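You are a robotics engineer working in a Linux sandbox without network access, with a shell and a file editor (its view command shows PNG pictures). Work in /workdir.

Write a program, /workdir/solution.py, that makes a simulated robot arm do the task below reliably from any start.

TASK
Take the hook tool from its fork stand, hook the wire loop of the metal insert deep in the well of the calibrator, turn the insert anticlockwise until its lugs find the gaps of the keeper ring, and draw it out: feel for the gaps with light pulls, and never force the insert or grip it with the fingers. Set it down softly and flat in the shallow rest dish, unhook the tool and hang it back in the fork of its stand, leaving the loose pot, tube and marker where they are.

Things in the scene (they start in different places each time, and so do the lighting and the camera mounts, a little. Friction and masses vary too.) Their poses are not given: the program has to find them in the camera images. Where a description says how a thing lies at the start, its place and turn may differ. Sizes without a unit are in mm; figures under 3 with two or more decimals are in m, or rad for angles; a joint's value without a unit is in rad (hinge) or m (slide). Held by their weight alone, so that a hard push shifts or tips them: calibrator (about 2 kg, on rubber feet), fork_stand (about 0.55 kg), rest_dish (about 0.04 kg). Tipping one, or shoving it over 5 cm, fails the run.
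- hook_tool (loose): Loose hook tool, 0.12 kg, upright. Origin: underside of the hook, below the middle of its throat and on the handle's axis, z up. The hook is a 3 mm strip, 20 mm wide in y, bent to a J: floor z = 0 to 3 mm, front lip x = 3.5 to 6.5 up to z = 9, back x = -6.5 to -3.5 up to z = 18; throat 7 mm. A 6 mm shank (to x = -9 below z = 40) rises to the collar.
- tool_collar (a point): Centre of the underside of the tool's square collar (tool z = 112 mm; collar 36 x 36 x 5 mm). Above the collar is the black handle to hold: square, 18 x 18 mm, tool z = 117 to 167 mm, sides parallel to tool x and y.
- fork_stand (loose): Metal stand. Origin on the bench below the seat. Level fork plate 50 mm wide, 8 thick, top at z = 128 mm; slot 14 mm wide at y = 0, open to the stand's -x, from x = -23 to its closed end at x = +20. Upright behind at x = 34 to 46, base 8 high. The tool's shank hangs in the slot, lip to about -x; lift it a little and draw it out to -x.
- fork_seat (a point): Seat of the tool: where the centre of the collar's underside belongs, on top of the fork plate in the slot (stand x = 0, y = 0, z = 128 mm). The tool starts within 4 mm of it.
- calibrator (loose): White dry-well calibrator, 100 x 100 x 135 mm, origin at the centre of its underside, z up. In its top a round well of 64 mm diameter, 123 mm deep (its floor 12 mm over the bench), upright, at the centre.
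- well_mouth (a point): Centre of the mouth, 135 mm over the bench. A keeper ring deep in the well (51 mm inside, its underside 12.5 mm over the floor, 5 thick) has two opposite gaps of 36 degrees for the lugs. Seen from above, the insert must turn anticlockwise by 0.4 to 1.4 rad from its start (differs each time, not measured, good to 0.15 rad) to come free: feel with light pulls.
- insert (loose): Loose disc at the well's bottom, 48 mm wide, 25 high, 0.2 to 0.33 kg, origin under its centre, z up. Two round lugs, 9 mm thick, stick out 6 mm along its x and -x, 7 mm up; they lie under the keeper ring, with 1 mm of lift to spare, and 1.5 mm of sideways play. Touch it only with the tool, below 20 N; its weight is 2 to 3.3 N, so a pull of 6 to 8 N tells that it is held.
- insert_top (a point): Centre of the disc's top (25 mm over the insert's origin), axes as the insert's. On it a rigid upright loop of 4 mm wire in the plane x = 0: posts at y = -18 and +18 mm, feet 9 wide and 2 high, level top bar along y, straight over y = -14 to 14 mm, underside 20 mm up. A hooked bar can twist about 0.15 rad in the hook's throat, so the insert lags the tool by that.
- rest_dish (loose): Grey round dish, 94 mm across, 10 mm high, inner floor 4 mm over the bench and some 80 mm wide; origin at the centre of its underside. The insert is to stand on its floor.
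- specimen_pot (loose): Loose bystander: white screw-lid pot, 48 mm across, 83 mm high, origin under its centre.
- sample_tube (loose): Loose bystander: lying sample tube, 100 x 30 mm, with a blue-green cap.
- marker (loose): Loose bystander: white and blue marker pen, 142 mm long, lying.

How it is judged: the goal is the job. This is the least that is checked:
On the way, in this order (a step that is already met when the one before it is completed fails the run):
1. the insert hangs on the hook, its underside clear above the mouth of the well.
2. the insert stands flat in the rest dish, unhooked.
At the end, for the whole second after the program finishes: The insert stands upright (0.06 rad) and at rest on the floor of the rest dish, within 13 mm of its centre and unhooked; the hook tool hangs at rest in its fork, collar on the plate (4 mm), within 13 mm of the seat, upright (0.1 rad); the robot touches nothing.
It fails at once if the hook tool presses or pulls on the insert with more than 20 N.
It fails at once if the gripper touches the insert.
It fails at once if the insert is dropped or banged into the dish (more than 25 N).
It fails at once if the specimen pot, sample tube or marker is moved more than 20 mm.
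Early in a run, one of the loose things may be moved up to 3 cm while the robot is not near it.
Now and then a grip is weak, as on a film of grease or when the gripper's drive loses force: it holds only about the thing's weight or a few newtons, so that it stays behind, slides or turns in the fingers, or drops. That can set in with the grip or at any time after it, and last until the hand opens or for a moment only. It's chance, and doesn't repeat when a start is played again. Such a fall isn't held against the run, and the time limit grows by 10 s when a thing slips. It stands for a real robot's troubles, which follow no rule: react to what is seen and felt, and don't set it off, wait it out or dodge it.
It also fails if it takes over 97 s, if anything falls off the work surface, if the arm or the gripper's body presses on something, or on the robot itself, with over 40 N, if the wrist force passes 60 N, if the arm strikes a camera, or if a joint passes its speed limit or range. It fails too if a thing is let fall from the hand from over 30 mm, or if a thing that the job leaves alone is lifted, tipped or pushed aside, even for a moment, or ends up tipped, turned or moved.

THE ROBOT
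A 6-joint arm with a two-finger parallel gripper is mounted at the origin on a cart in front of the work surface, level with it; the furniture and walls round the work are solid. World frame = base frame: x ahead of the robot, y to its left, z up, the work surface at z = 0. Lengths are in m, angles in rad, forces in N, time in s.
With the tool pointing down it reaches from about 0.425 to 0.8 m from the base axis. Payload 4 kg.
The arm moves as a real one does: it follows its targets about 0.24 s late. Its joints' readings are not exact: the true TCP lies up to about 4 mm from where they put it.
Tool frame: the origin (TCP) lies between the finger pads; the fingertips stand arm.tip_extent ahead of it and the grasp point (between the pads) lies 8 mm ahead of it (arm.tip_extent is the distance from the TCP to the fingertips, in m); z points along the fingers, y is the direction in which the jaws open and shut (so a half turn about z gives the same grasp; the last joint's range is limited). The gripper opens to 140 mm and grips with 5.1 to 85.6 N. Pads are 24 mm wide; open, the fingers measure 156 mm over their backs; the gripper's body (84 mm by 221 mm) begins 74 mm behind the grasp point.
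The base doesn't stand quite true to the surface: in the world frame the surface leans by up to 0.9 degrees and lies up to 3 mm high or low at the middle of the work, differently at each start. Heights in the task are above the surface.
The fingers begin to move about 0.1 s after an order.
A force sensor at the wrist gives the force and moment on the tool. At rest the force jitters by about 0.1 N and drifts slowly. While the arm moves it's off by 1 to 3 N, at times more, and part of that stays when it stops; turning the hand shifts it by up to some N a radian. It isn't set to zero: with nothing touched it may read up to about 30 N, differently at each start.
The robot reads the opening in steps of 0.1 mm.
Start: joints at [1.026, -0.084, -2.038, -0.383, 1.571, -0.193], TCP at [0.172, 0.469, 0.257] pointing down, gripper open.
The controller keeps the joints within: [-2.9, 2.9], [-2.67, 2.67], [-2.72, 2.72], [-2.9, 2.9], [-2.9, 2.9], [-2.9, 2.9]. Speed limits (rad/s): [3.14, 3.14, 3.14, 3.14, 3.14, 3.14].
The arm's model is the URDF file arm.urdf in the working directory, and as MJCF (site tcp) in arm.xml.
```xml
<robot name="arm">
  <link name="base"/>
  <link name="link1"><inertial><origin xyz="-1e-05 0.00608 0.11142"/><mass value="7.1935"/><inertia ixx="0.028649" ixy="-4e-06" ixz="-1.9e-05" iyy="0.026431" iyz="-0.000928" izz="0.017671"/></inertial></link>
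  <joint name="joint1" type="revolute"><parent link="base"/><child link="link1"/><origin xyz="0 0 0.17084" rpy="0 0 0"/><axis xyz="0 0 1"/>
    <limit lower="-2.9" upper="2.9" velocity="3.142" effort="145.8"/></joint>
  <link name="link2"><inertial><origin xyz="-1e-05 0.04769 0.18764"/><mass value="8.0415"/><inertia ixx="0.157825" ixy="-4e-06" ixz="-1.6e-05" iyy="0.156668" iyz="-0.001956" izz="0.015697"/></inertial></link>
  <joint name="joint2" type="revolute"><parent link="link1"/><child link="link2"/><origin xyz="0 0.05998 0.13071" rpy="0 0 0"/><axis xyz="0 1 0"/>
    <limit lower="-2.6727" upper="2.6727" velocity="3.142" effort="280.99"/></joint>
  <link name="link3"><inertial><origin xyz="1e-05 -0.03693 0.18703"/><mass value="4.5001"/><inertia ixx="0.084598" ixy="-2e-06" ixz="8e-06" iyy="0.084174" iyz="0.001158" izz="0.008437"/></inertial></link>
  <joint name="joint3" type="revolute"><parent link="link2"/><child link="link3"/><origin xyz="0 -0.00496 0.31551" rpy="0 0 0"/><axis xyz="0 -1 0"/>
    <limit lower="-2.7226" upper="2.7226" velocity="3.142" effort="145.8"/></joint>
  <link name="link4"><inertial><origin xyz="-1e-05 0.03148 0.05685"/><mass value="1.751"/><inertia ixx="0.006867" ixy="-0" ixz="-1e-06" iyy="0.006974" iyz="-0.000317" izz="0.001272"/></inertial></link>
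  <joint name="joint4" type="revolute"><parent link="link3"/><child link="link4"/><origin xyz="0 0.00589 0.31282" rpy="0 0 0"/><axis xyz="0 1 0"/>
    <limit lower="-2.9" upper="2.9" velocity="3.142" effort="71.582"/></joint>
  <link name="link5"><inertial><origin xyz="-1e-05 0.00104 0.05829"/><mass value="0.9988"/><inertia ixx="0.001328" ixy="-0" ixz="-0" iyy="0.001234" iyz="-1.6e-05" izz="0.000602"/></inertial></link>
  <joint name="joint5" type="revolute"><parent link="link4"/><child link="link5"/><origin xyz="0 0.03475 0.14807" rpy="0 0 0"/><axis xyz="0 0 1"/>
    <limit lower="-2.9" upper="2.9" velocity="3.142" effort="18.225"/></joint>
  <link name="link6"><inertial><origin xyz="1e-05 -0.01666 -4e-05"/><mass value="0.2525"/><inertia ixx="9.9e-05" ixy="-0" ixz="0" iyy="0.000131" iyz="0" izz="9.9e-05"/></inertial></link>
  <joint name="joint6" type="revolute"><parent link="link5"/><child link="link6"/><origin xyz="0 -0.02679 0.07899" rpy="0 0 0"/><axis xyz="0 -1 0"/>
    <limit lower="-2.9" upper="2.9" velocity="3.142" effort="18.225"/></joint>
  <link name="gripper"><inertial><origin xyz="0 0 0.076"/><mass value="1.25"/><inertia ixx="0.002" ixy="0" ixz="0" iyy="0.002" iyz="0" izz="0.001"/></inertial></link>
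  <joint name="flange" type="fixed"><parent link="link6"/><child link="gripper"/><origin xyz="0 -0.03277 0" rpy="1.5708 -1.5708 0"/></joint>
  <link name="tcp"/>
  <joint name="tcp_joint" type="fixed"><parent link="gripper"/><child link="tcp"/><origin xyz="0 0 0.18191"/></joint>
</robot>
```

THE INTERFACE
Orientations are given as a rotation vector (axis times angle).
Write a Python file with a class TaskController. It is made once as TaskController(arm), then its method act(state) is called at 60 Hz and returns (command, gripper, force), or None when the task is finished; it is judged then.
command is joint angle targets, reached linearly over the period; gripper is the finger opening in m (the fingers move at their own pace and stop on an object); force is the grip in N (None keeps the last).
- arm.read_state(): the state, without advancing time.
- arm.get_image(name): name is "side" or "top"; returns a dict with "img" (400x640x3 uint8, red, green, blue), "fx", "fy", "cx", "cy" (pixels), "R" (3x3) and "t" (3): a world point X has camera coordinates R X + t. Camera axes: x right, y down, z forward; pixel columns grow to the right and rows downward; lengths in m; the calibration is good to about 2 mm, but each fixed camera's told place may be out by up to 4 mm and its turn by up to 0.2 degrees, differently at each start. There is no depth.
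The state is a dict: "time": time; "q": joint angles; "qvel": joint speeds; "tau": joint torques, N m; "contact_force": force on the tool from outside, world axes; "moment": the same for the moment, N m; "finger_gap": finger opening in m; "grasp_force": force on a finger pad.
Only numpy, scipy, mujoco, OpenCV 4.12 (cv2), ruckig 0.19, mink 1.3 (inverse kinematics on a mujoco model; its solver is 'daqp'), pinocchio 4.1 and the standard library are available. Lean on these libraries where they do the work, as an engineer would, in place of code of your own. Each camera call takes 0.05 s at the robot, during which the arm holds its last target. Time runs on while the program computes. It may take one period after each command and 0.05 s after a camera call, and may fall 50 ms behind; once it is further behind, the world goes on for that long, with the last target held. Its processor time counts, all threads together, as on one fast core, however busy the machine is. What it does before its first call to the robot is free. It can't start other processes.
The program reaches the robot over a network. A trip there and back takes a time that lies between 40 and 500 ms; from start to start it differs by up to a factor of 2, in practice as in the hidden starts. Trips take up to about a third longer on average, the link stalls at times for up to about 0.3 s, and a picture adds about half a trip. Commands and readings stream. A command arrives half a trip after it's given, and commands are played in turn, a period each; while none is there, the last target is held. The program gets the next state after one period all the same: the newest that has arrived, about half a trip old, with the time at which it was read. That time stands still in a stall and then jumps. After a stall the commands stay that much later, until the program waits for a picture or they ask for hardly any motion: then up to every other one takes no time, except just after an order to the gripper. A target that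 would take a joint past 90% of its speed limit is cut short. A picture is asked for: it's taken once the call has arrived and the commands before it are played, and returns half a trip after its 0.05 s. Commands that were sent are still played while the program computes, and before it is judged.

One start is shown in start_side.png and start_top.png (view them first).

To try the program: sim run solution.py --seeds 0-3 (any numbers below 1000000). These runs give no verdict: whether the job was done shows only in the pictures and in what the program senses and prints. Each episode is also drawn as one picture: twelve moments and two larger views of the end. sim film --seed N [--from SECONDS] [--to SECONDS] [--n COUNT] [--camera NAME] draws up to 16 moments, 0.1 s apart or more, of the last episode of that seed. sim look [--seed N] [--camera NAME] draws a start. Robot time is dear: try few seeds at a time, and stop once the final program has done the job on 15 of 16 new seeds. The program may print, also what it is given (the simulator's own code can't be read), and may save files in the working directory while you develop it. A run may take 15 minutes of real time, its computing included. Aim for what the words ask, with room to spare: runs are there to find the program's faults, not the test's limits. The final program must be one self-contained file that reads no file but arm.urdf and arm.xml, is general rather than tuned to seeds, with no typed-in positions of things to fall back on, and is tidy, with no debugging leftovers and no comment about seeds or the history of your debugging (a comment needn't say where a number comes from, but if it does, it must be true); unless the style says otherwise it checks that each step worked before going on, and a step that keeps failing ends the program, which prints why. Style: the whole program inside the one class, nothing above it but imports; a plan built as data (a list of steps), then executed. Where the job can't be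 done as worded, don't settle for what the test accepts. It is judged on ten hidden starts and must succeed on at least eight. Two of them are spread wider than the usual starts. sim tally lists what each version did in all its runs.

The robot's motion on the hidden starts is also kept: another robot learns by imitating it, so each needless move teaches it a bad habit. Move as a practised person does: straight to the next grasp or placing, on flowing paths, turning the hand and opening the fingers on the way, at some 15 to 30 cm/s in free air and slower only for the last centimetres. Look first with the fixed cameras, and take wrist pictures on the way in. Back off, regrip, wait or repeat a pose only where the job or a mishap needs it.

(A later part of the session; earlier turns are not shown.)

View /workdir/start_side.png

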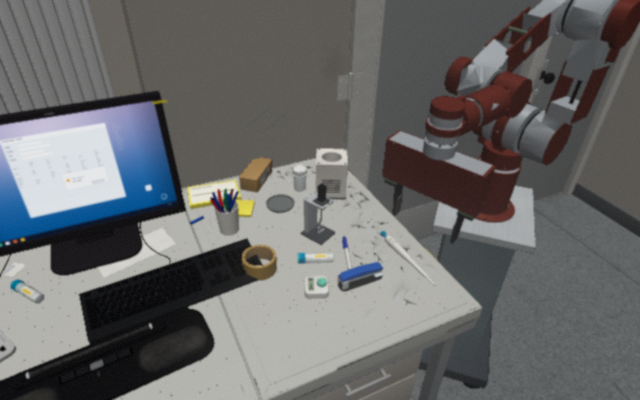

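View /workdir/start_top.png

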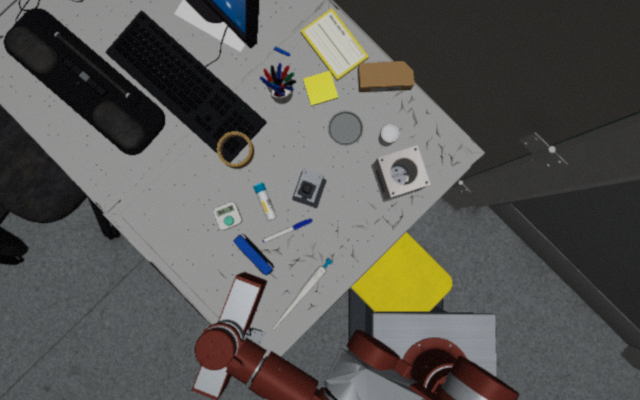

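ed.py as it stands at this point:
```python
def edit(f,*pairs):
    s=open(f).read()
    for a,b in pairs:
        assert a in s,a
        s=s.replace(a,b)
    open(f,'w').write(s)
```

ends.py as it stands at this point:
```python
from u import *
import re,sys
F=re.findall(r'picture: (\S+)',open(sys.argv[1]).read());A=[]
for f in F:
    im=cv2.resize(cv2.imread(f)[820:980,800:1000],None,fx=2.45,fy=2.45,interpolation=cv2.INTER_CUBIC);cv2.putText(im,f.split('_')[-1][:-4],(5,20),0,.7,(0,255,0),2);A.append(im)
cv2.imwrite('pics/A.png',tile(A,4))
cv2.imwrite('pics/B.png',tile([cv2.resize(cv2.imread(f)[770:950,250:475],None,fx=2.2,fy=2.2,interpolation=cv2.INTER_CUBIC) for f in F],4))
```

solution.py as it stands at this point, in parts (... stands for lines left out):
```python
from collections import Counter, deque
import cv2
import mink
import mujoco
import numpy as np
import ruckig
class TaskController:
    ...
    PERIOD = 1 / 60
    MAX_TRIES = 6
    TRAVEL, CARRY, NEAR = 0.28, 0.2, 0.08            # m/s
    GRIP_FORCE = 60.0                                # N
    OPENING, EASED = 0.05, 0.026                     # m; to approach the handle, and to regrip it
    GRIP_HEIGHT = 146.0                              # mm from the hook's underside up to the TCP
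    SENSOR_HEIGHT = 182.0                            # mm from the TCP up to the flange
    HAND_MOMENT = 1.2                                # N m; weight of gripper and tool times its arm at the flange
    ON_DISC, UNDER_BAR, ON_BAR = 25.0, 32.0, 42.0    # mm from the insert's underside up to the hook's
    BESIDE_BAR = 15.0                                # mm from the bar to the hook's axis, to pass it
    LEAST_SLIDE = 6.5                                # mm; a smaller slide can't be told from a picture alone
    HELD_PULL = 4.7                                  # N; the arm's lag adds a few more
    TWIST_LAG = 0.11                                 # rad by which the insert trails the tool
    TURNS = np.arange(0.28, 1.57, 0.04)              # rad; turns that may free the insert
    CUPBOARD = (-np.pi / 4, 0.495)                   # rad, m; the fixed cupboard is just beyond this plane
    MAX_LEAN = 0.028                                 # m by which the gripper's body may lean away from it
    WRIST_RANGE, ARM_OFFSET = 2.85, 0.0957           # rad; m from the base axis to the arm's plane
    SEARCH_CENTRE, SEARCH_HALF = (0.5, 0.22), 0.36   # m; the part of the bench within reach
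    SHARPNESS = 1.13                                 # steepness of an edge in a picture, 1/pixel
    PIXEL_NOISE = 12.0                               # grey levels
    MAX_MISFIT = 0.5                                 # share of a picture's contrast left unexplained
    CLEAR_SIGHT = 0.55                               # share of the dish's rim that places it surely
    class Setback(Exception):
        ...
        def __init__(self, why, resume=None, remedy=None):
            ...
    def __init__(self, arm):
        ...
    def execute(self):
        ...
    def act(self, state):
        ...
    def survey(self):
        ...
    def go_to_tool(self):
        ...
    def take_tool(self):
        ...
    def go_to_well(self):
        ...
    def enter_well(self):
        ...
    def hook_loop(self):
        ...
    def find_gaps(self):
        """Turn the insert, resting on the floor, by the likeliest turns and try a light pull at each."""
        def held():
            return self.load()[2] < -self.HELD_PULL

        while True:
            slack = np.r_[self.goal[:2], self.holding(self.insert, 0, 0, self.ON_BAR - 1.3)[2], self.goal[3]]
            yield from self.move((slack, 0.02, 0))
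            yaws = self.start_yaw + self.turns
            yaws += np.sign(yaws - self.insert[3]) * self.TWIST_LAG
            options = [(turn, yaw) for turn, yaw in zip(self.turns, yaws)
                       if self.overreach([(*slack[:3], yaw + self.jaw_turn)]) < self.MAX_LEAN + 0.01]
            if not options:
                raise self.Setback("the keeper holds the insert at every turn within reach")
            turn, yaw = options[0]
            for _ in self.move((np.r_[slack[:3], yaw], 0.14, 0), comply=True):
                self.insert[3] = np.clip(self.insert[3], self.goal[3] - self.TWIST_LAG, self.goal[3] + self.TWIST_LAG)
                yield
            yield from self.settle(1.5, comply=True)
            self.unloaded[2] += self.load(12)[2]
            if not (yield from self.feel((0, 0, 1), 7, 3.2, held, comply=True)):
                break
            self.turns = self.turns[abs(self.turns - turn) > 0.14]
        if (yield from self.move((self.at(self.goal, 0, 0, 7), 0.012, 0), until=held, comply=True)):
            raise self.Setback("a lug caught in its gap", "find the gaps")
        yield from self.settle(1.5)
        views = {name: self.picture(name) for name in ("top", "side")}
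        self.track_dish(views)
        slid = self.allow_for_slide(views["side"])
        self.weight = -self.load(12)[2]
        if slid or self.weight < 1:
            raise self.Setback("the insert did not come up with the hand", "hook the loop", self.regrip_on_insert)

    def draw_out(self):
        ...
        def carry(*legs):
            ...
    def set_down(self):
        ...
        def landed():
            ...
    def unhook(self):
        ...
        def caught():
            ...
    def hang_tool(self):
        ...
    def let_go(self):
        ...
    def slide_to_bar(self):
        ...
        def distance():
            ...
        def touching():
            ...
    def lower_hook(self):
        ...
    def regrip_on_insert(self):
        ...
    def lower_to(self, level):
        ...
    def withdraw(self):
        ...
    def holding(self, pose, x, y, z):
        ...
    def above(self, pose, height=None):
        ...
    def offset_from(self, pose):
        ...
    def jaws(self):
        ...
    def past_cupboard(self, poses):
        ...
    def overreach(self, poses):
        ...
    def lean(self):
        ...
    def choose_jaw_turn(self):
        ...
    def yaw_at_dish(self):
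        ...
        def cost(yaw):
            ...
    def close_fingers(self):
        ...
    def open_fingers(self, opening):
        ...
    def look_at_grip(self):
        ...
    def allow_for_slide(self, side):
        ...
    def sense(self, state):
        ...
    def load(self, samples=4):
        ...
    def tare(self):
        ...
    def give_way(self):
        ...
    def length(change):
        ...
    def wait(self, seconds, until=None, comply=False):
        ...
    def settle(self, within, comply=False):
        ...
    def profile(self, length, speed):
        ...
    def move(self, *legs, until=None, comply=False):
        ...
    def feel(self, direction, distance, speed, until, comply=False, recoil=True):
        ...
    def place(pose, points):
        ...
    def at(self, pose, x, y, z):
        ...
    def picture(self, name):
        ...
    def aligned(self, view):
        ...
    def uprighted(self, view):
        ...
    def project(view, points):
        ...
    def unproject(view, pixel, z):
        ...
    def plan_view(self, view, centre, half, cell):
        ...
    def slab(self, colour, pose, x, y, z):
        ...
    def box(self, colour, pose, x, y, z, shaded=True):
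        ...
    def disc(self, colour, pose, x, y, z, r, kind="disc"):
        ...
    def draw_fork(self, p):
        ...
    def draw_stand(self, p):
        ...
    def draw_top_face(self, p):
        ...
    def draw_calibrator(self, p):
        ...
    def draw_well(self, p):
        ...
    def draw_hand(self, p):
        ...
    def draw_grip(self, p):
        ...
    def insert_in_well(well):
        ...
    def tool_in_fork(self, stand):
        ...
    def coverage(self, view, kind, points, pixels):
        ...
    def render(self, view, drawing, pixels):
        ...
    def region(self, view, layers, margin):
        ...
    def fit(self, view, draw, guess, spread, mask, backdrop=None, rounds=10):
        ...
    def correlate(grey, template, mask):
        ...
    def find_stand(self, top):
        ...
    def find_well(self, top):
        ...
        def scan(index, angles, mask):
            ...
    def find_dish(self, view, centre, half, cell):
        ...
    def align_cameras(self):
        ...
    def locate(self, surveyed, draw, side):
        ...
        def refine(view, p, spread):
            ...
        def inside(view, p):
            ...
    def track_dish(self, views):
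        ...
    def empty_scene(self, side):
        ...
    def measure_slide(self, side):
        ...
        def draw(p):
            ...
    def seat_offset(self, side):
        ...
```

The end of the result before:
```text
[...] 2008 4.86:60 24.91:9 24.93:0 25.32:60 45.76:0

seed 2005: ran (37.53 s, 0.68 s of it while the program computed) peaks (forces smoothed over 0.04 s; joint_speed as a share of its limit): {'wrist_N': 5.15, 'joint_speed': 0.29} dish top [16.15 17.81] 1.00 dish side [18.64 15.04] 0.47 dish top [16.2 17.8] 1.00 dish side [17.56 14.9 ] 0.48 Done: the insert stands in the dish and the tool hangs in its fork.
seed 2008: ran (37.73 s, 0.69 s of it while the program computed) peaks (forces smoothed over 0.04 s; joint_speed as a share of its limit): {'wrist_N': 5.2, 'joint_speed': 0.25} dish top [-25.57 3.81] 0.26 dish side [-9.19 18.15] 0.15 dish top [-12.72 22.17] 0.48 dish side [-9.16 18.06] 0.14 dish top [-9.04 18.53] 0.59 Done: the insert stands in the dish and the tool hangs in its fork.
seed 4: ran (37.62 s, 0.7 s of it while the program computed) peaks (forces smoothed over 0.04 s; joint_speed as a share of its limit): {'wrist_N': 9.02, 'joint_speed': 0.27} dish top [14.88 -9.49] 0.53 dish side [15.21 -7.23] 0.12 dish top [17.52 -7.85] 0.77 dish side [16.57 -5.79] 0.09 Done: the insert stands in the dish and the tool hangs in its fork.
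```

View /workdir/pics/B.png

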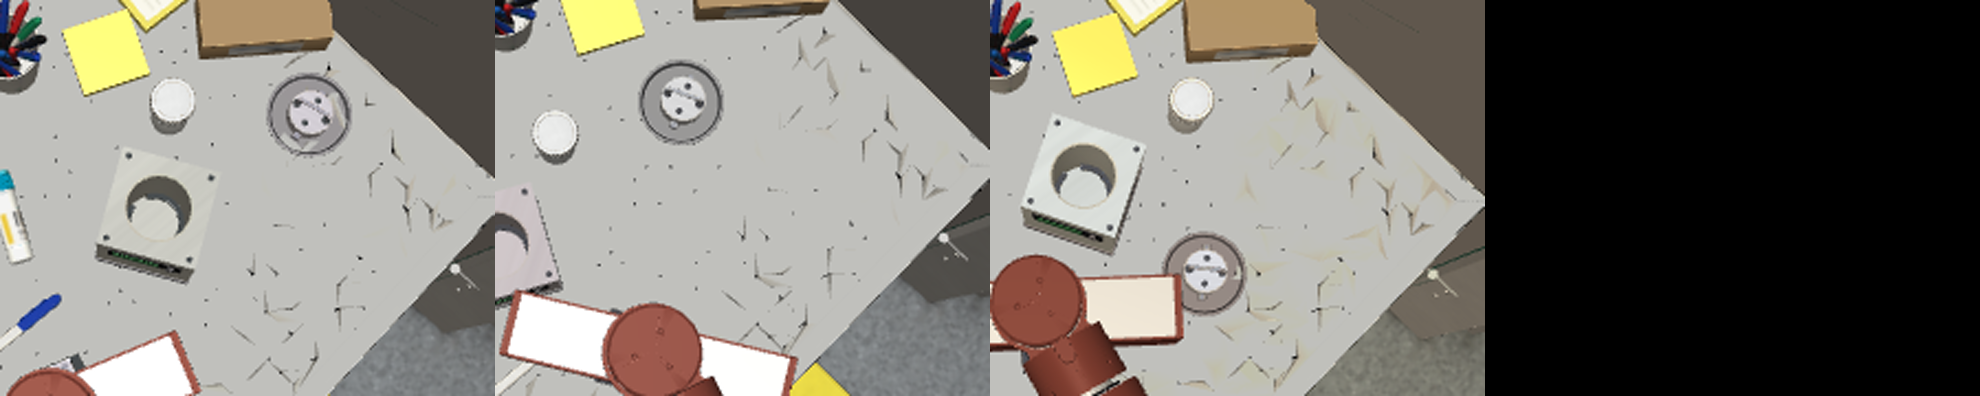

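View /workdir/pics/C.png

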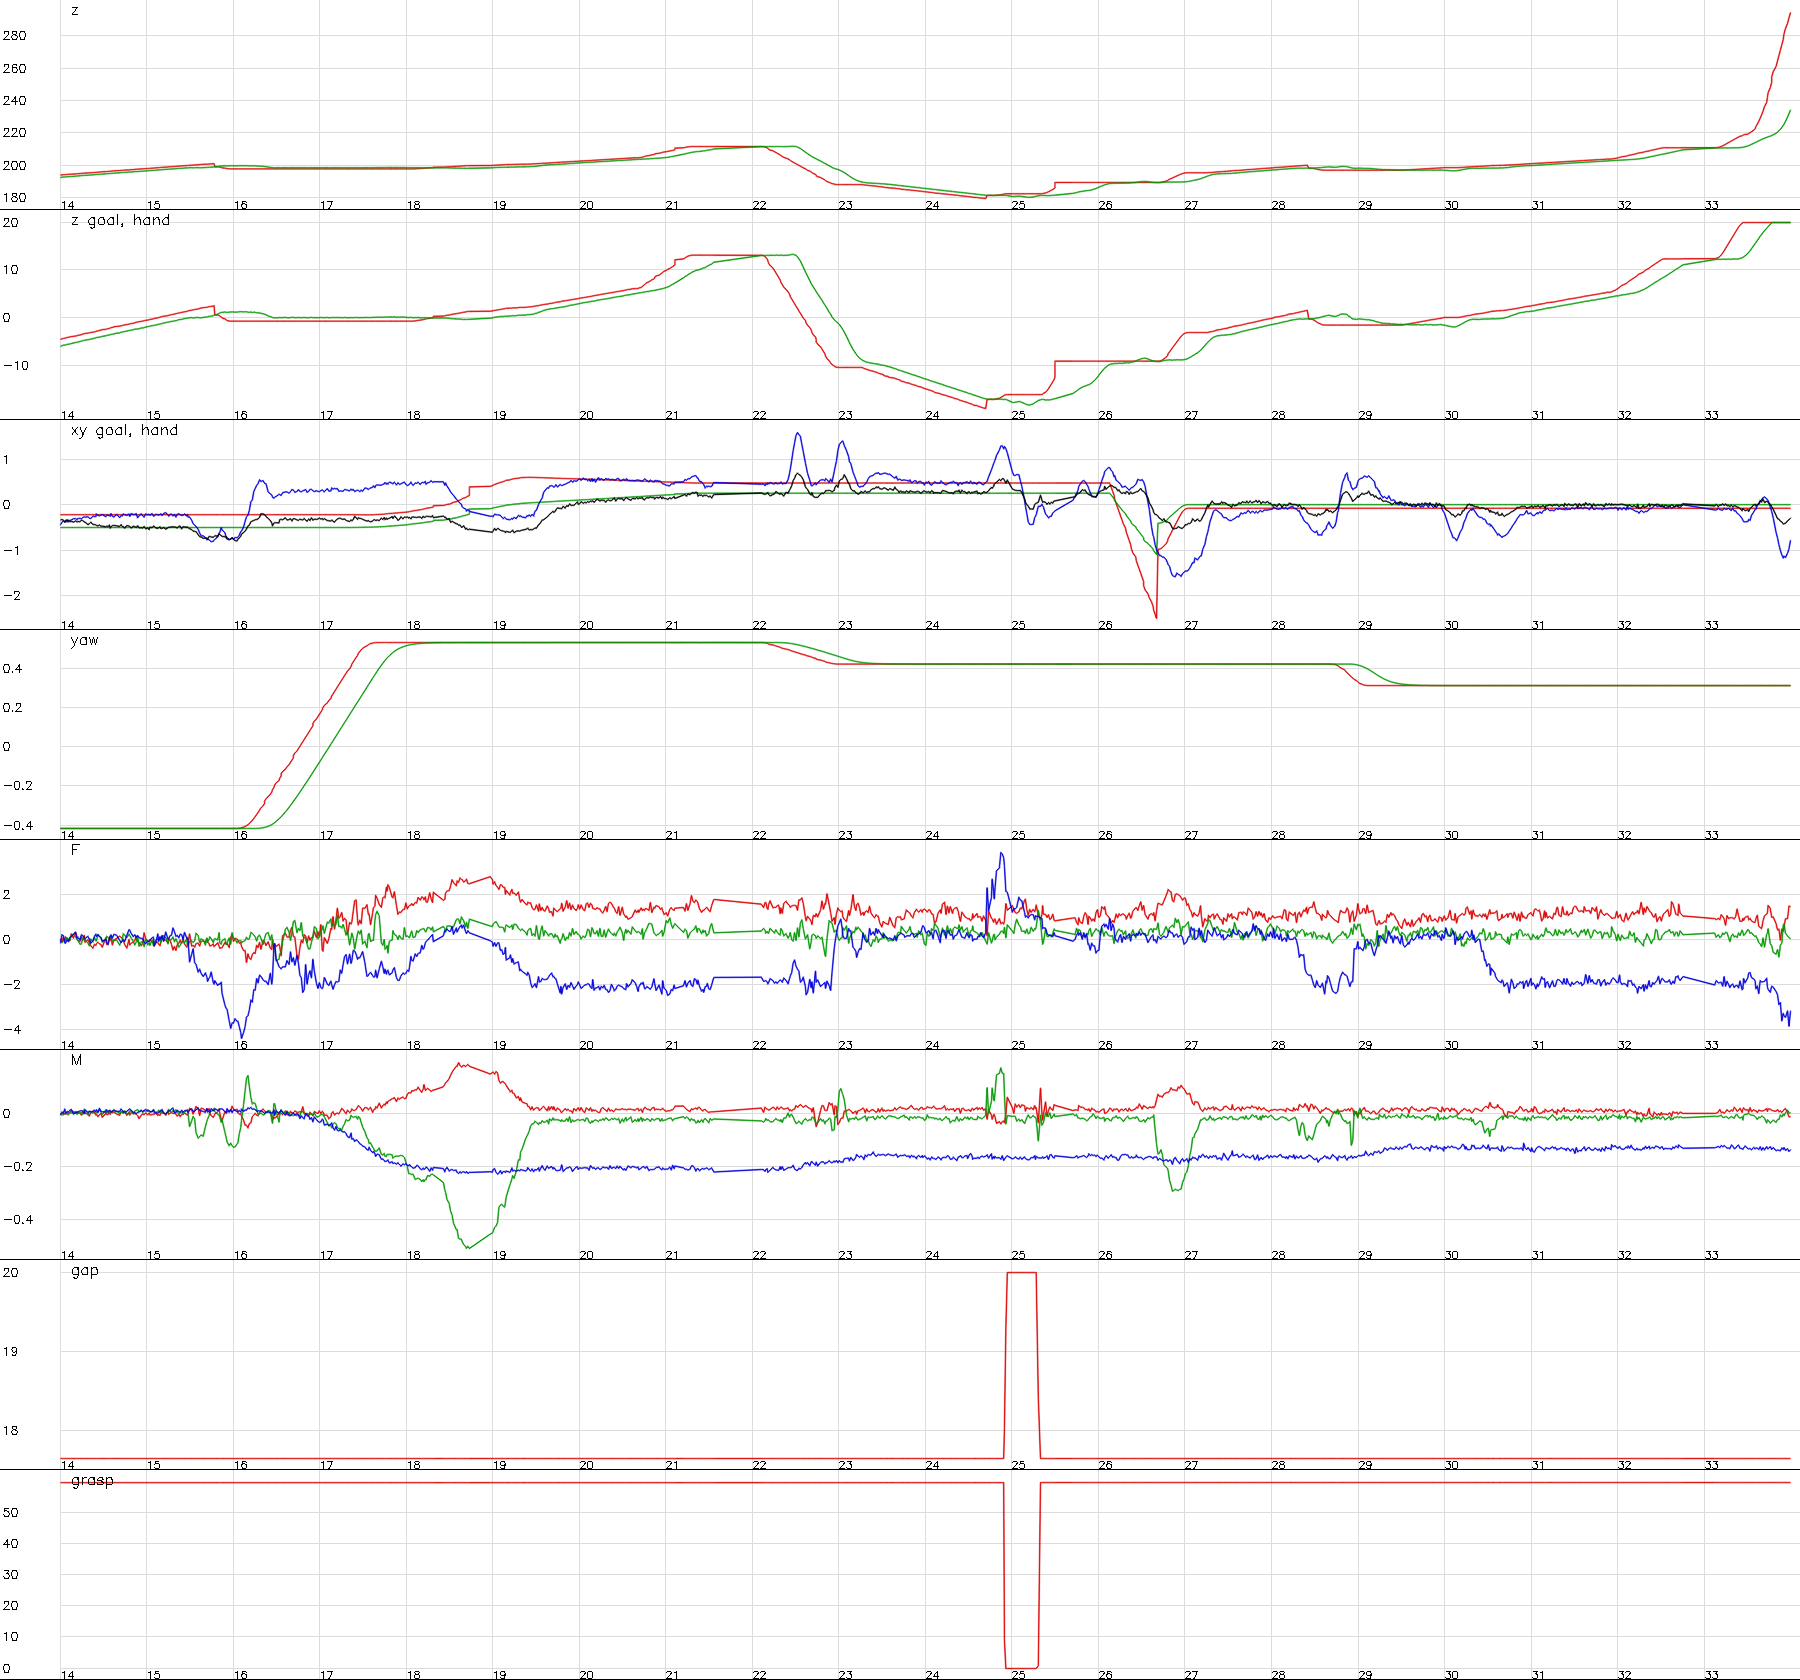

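```bash
cd /workdir; python3 - <<'E'
from ed import edit
edit('p_head.py',("self.ON_BAR - 1.3","self.ON_BAR - 1.9"),("np.sign(yaws - self.insert[3])","np.sign(yaws - self.insert[3] + 0.03)"),
("            self.unloaded[2] += self.load(12)[2]\n","            resting = self.load(12)[2]\n            self.unloaded[2] += resting\n"),
("self.weight = -self.load(12)[2]","self.weight = -self.load(12)[2] - min(resting, 0)"),("7, 3.2, held","7.5, 3.2, held"))
E
cat p_head.py p_vision.py | grep -v '#DBG' > solution.py; awk 'length>120' solution.py; sim run solution.py --seeds 3000-3015 > f.log; grep -v 'drawn\|printed' f.log | sed 's/peaks.*{/{/' | tr -d '\n' | sed 's/seed/\nseed/g; s/  */ /g; s/of it while the program computed//g; s/Done:[^.]*\./Done/g'; echo; sim tally | tail -1; python3 ends.py f.log
```

View /workdir/pics/A.png

View /workdir/pics/B.png

```text

seed 3000: ran (35.1 s, 0.68 s ) {'wrist_N': 4.71, 'joint_speed': 0.37} Done
seed 3001: ran (38.25 s, 0.69 s ) {'wrist_N': 4.98, 'joint_speed': 0.37} Done
seed 3002: ran (38.23 s, 0.75 s ) {'wrist_N': 4.52, 'joint_speed': 0.4} Done
seed 3003: ran (39.43 s, 0.72 s ) {'wrist_N': 5.5, 'joint_speed': 0.32} Done
seed 3004: ran (37.17 s, 0.65 s ) {'wrist_N': 6.9, 'joint_speed': 0.29} Done
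seed 3005: ran (37.6 s, 0.71 s ) {'wrist_N': 4.85, 'joint_speed': 0.37} Done
seed 3006: ran (39.26 s, 0.69 s ) {'wrist_N': 6.86, 'joint_speed': 0.29} Done
seed 3007: ran (36.23 s, 0.68 s ) {'wrist_N': 5.62, 'joint_speed': 0.28} Done
seed 3008: ran (37.64 s, 0.67 s ) {'wrist_N': 4.96, 'joint_speed': 0.3} Done
seed 3009: ran (37.14 s, 0.68 s ) {'wrist_N': 5.32, 'joint_speed': 0.37} Done
seed 3010: ran (37.32 s, 0.64 s ) {'wrist_N': 5.67, 'joint_speed': 0.32} Done
seed 3011: ran (38.97 s, 0.69 s ) {'wrist_N': 5.7, 'joint_speed': 0.41} Done
seed 3012: ran (36.84 s, 0.65 s ) {'wrist_N': 5.33, 'joint_speed': 0.4} Done
seed 3013: ran (37.17 s, 0.72 s ) {'wrist_N': 5.41, 'joint_speed': 0.3} Done
seed 3014: ran (36.72 s, 0.68 s ) {'wrist_N': 5.59, 'joint_speed': 0.4} Done
seed 3015: ran (39.25 s, 0.65 s ) {'wrist_N': 4.42, 'joint_speed': 0.32} At 'take the tool': the grip on the tool is weak; going on from 'take the tool'. Done16 run
version 16, solution.py as it stands: 16 runs, on seeds 3000-3015; peak wrist force 7 N, highest fall 2 mm, largest shift of a thing to be left alone 0 mm
```

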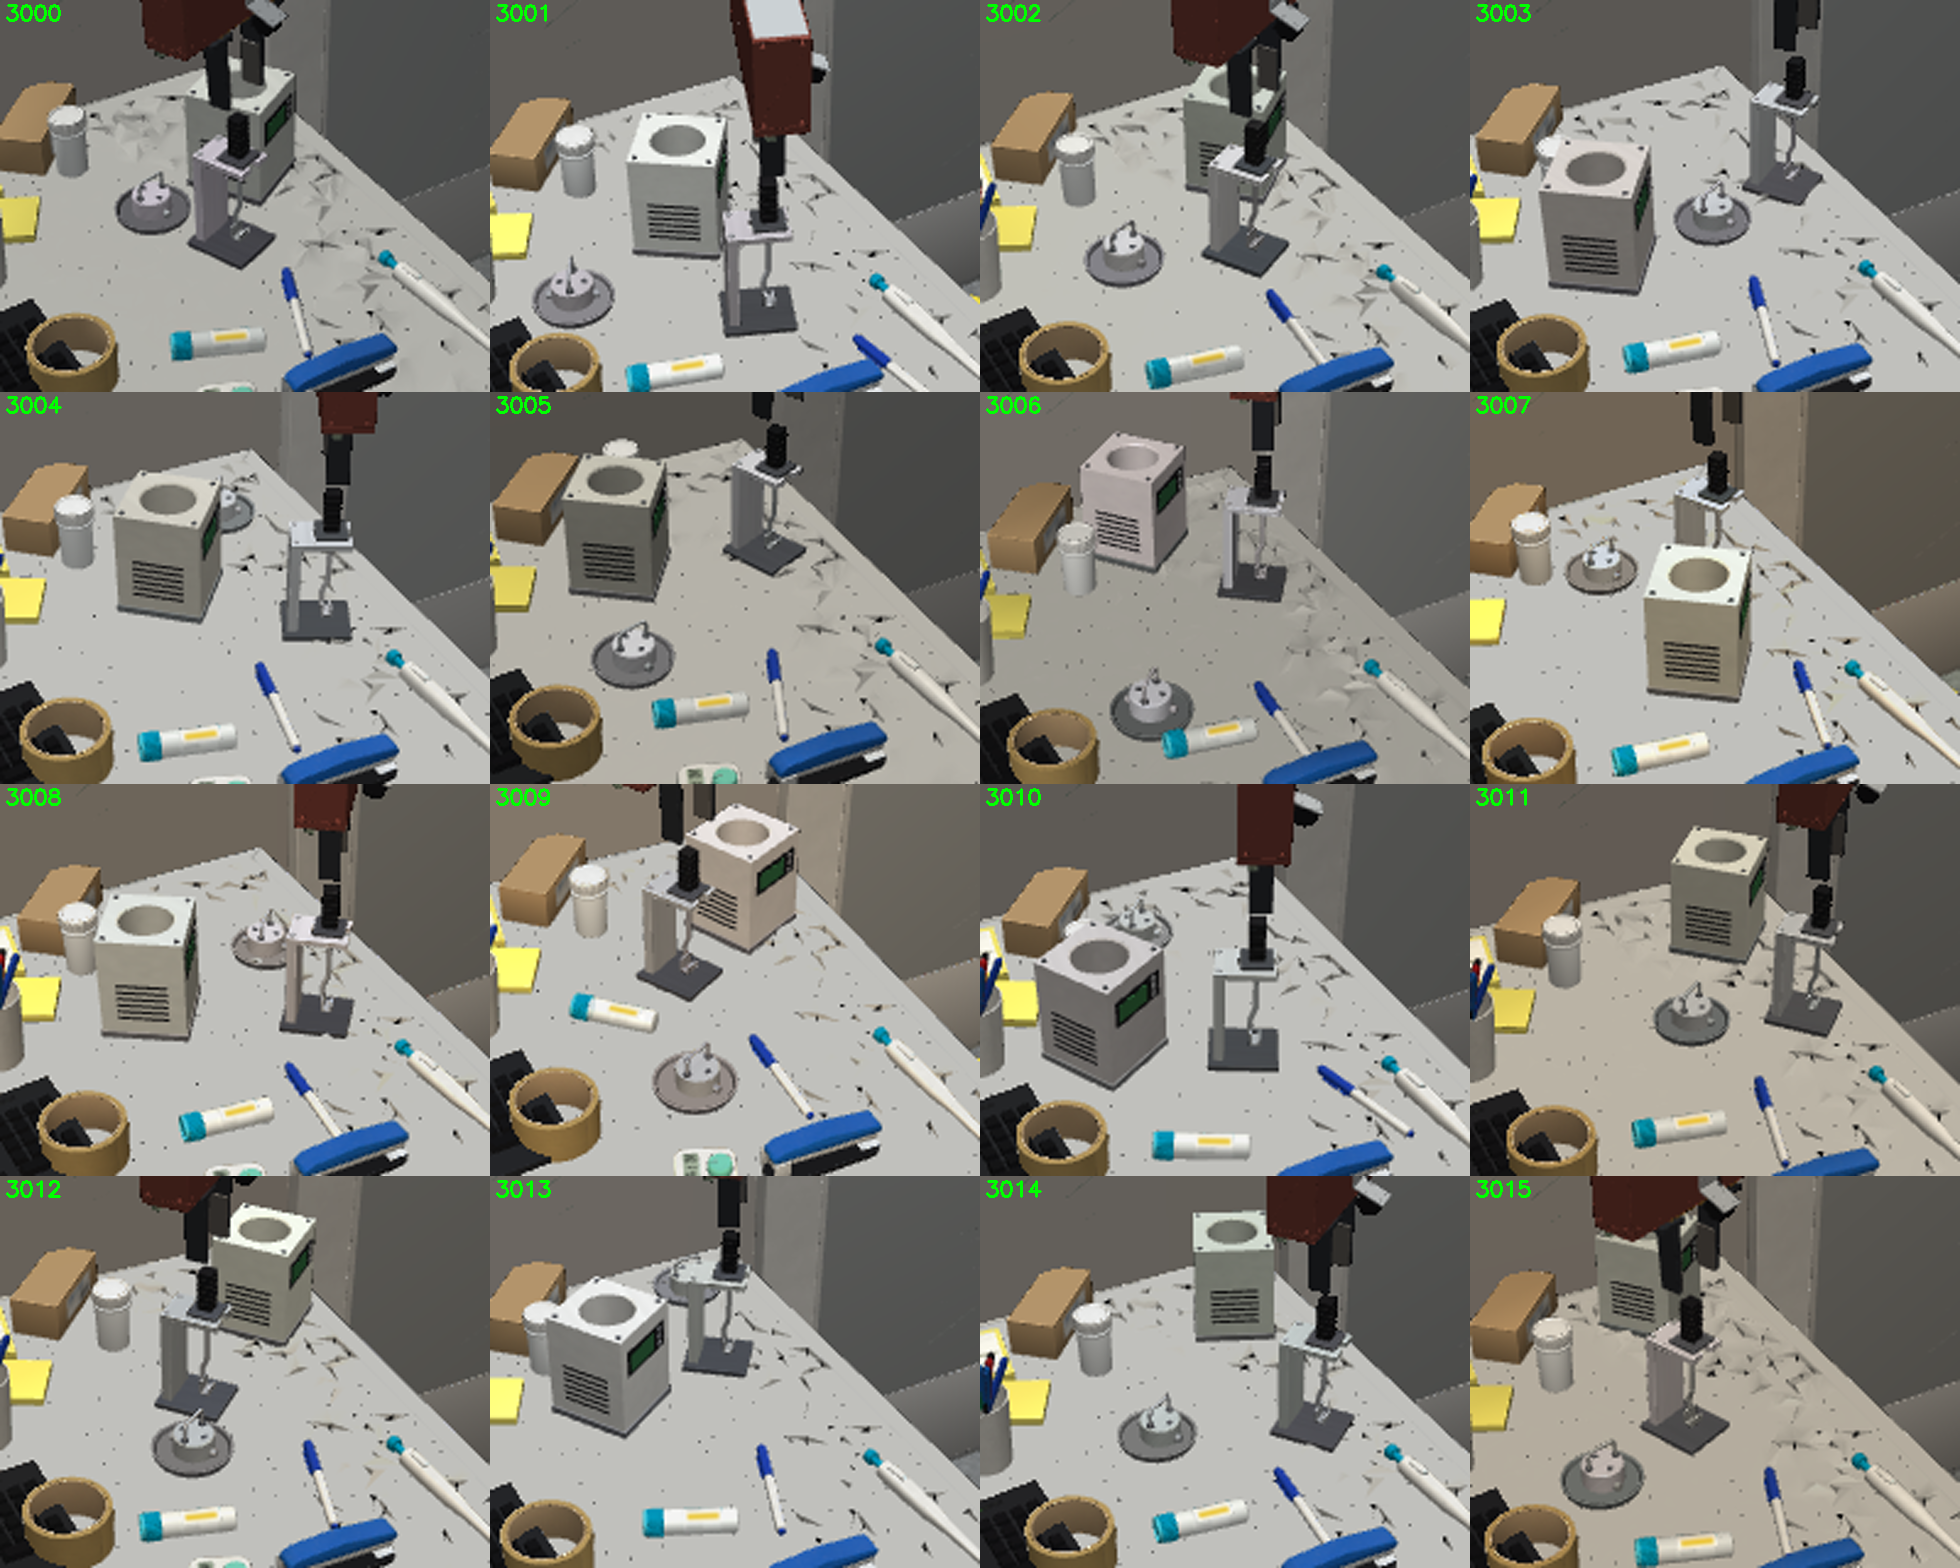

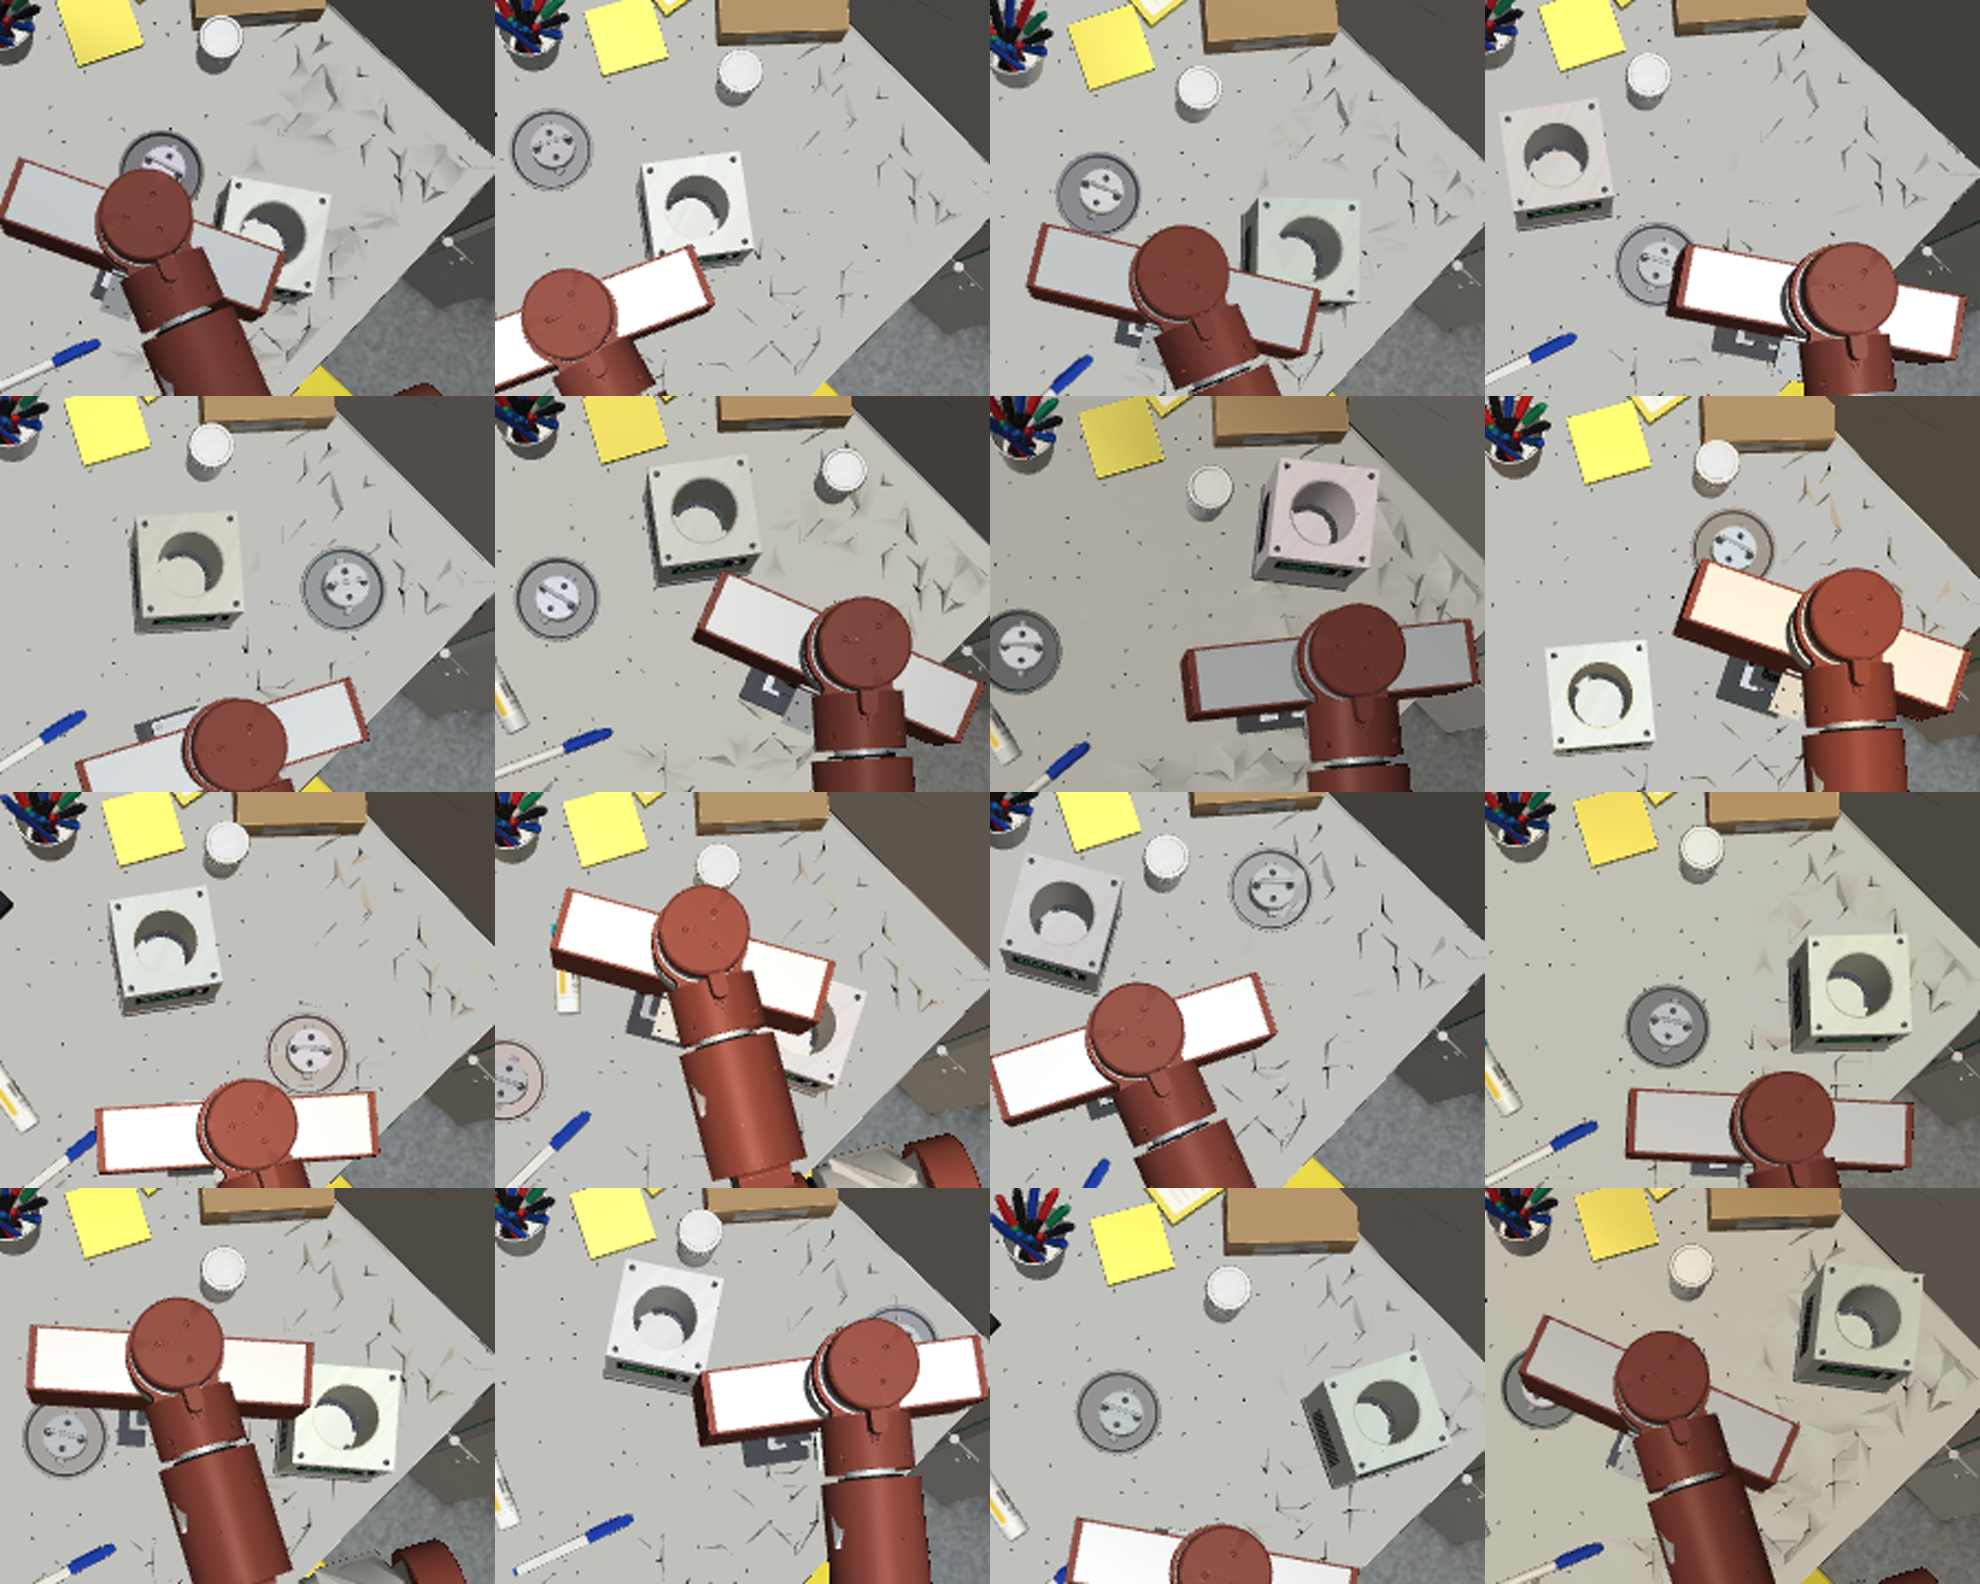

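```bash
cd /workdir; f=$(sim film --seed 3013 --from 30.4 --to 32.4 --n 4 --camera top | grep -o '/workdir.*png'); cp $f pics/C.png; python3 -c "
import ast,re;s=open('solution.py').read();t=ast.parse(s);print([type(n).__name__ for n in t.body])
print('unused',[n for n in re.findall(r'def (\w+)',s)+re.findall(r'\b[A-Z_]{4,}\b',s) if len(re.findall(r'\b'+n+r'\b',s))<2])"; grep -niE 'seed|debug|dbg|pickle|open\(' solution.py; sed -n 1,106p solution.py
```

View /workdir/pics/C.png

```text
['ImportFrom', 'Import', 'Import', 'Import', 'Import', 'Import', 'ClassDef']
unused ['act', 'MORPH_ELLIPSE', 'MORPH_BLACKHAT', 'TM_SQDIFF', 'INPAINT_TELEA']
from collections import Counter, deque

import cv2
import mink
import mujoco
import numpy as np
import ruckig


class TaskController:
    """Draws the insert out of the calibrator with the hook tool and sets it in the rest dish.

    A pose is (x, y, z, yaw) in m and rad. Sizes of things and offsets from a pose are in mm.
    The hand's pose is the TCP's place, before any lean, and the yaw that has the hook's lip towards -x.
    Each step of the plan is a generator that yields once per control period and raises
    Setback when its check fails.
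    """

    PERIOD = 1 / 60
    MAX_TRIES = 6
    TRAVEL, CARRY, NEAR = 0.28, 0.2, 0.08            # m/s
    GRIP_FORCE = 60.0                                # N
    OPENING, EASED = 0.05, 0.026                     # m; to approach the handle, and to regrip it
    GRIP_HEIGHT = 146.0                              # mm from the hook's underside up to the TCP
    SENSOR_HEIGHT = 182.0                            # mm from the TCP up to the flange
    HAND_MOMENT = 1.2                                # N m; weight of gripper and tool times its arm at the flange
    ON_DISC, UNDER_BAR, ON_BAR = 25.0, 32.0, 42.0    # mm from the insert's underside up to the hook's
    BESIDE_BAR = 15.0                                # mm from the bar to the hook's axis, to pass it
    LEAST_SLIDE = 6.5                                # mm; a smaller slide can't be told from a picture alone
    HELD_PULL = 4.7                                  # N; the arm's lag adds a few more
    TWIST_LAG = 0.11                                 # rad by which the insert trails the tool
    TURNS = np.arange(0.28, 1.57, 0.04)              # rad; turns that may free the insert
    CUPBOARD = (-np.pi / 4, 0.495)                   # rad, m; the fixed cupboard is just beyond this plane
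    MAX_LEAN = 0.028                                 # m by which the gripper's body may lean away from it
    WRIST_RANGE, ARM_OFFSET = 2.85, 0.0957           # rad; m from the base axis to the arm's plane

    SEARCH_CENTRE, SEARCH_HALF = (0.5, 0.22), 0.36   # m; the part of the bench within reach
    SHARPNESS = 1.13                                 # steepness of an edge in a picture, 1/pixel
    PIXEL_NOISE = 12.0                               # grey levels
    MAX_MISFIT = 0.5                                 # share of a picture's contrast left unexplained
    CLEAR_SIGHT = 0.55                               # share of the dish's rim that places it surely

    class Setback(Exception):
        """A check failed. The remedy is run, then the plan goes on from the step resume, if there is one."""

        def __init__(self, why, resume=None, remedy=None):
            super().__init__(why)
            self.resume, self.remedy = resume, remedy

    def __init__(self, arm):
        cv2.setNumThreads(1)
        self.arm = arm
        model = mujoco.MjModel.from_xml_path("arm.xml")
        self.commanded, self.measured = mink.Configuration(model), mink.Configuration(model)
        self.tcp_task = mink.FrameTask("tcp", "site", position_cost=1, orientation_cost=1)
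        self.state = self.hand = self.goal = None    # newest state; measured and commanded hand pose
        self.opening = self.OPENING
        self.jaw_turn = 0.0                          # yaw of the gripper about the tool's handle
        self.reach = self.GRIP_HEIGHT                # mm from the TCP down to the hook's underside
        self.firm = self.faltered = False            # the grip is firm; it gave way since it was last looked at
        self.loads, self.unloaded = deque(maxlen=12), np.zeros(3)
        self.camera_error = {"top": np.zeros(3), "side": np.zeros(3)}
        self.first, self.surveyed, self.backdrop = {}, {}, None
        self.stand = self.insert = self.dish = None  # in the frame of the arm's readings
        self.turns, self.start_yaw = None, 0.0       # turns yet to try, from the insert's yaw at the start
        self.dish_clarity = 0.0                      # of the sighting that placed the dish
        self.weight = 0.0                            # N; of the insert

        # name, action, and if the grip gives way meanwhile: (step to go on from, remedy)
        self.plan = [
            ("survey", self.survey, None),
            ("go to the tool", self.go_to_tool, None),
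            ("take the tool", self.take_tool, None),
            ("go to the well", self.go_to_well, None),
            ("enter the well", self.enter_well, ("enter the well", self.look_at_grip)),
            ("hook the loop", self.hook_loop, ("hook the loop", self.lower_hook)),
            ("find the gaps", self.find_gaps, ("hook the loop", self.lower_hook)),
            ("draw the insert out", self.draw_out, None),
            ("set the insert down", self.set_down, ("unhook", self.regrip_on_insert)),
            ("unhook", self.unhook, ("unhook", self.regrip_on_insert)),
            ("hang the tool up", self.hang_tool, ("hang the tool up", self.look_at_grip)),
            ("let go", self.let_go, None),
        ]
        self.script = self.execute()

    def execute(self):
        names, failures, index, remedy = [step[0] for step in self.plan], Counter(), 0, None
        while index < len(self.plan):
            name, action, on_slip = self.plan[index]
            try:
                if remedy:
                    yield from remedy()
                for _ in action():
                    if on_slip and self.faltered:
                        raise self.Setback("the grip gave way", *on_slip)
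                    yield
                index, remedy = index + 1, None
            except self.Setback as setback:
                failures[name] += 1
                if setback.resume is None or failures[name] >= self.MAX_TRIES:
                    print(f"Stopped at '{name}': {setback}.")
                    return
                print(f"At '{name}': {setback}; going on from '{setback.resume}'.")
                index, remedy = names.index(setback.resume), setback.remedy
        print("Done: the insert stands in the dish and the tool hangs in its fork.")
```

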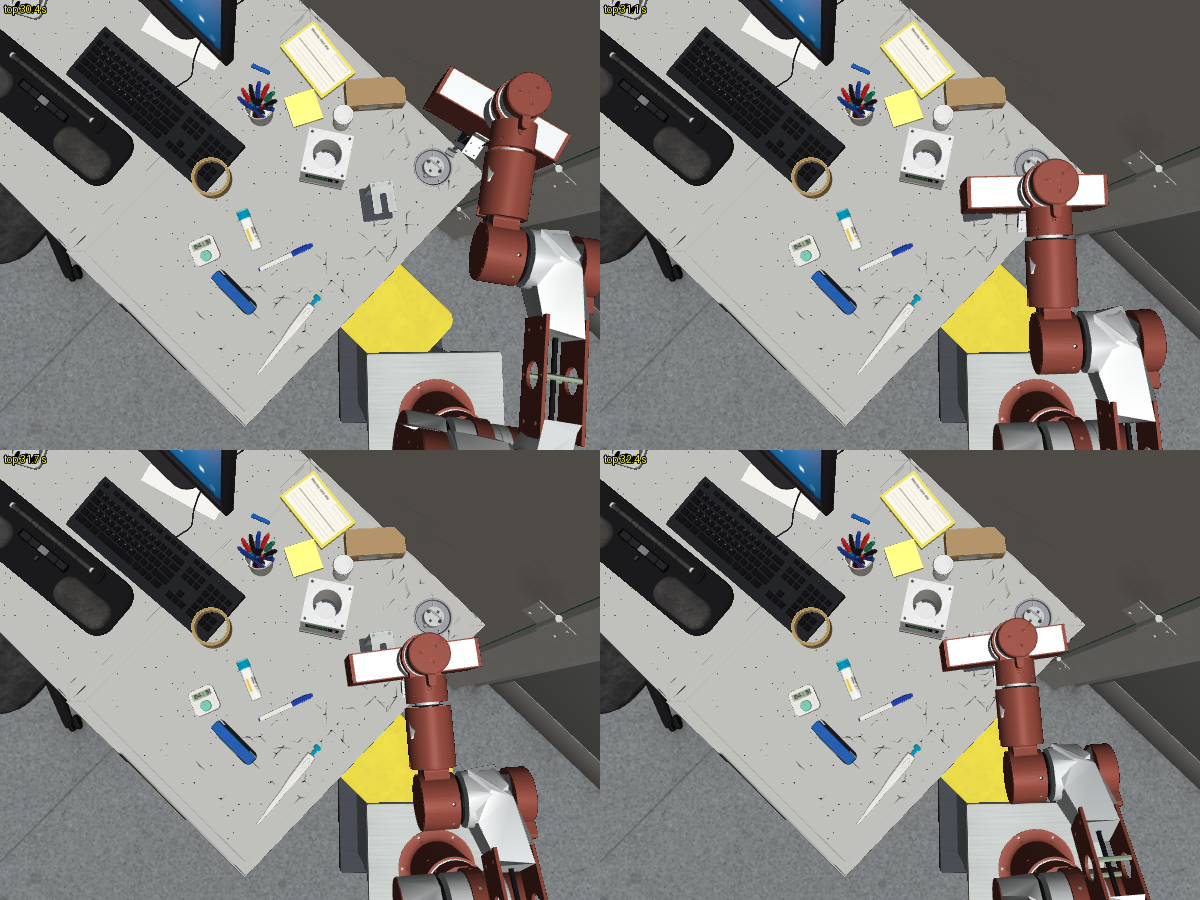

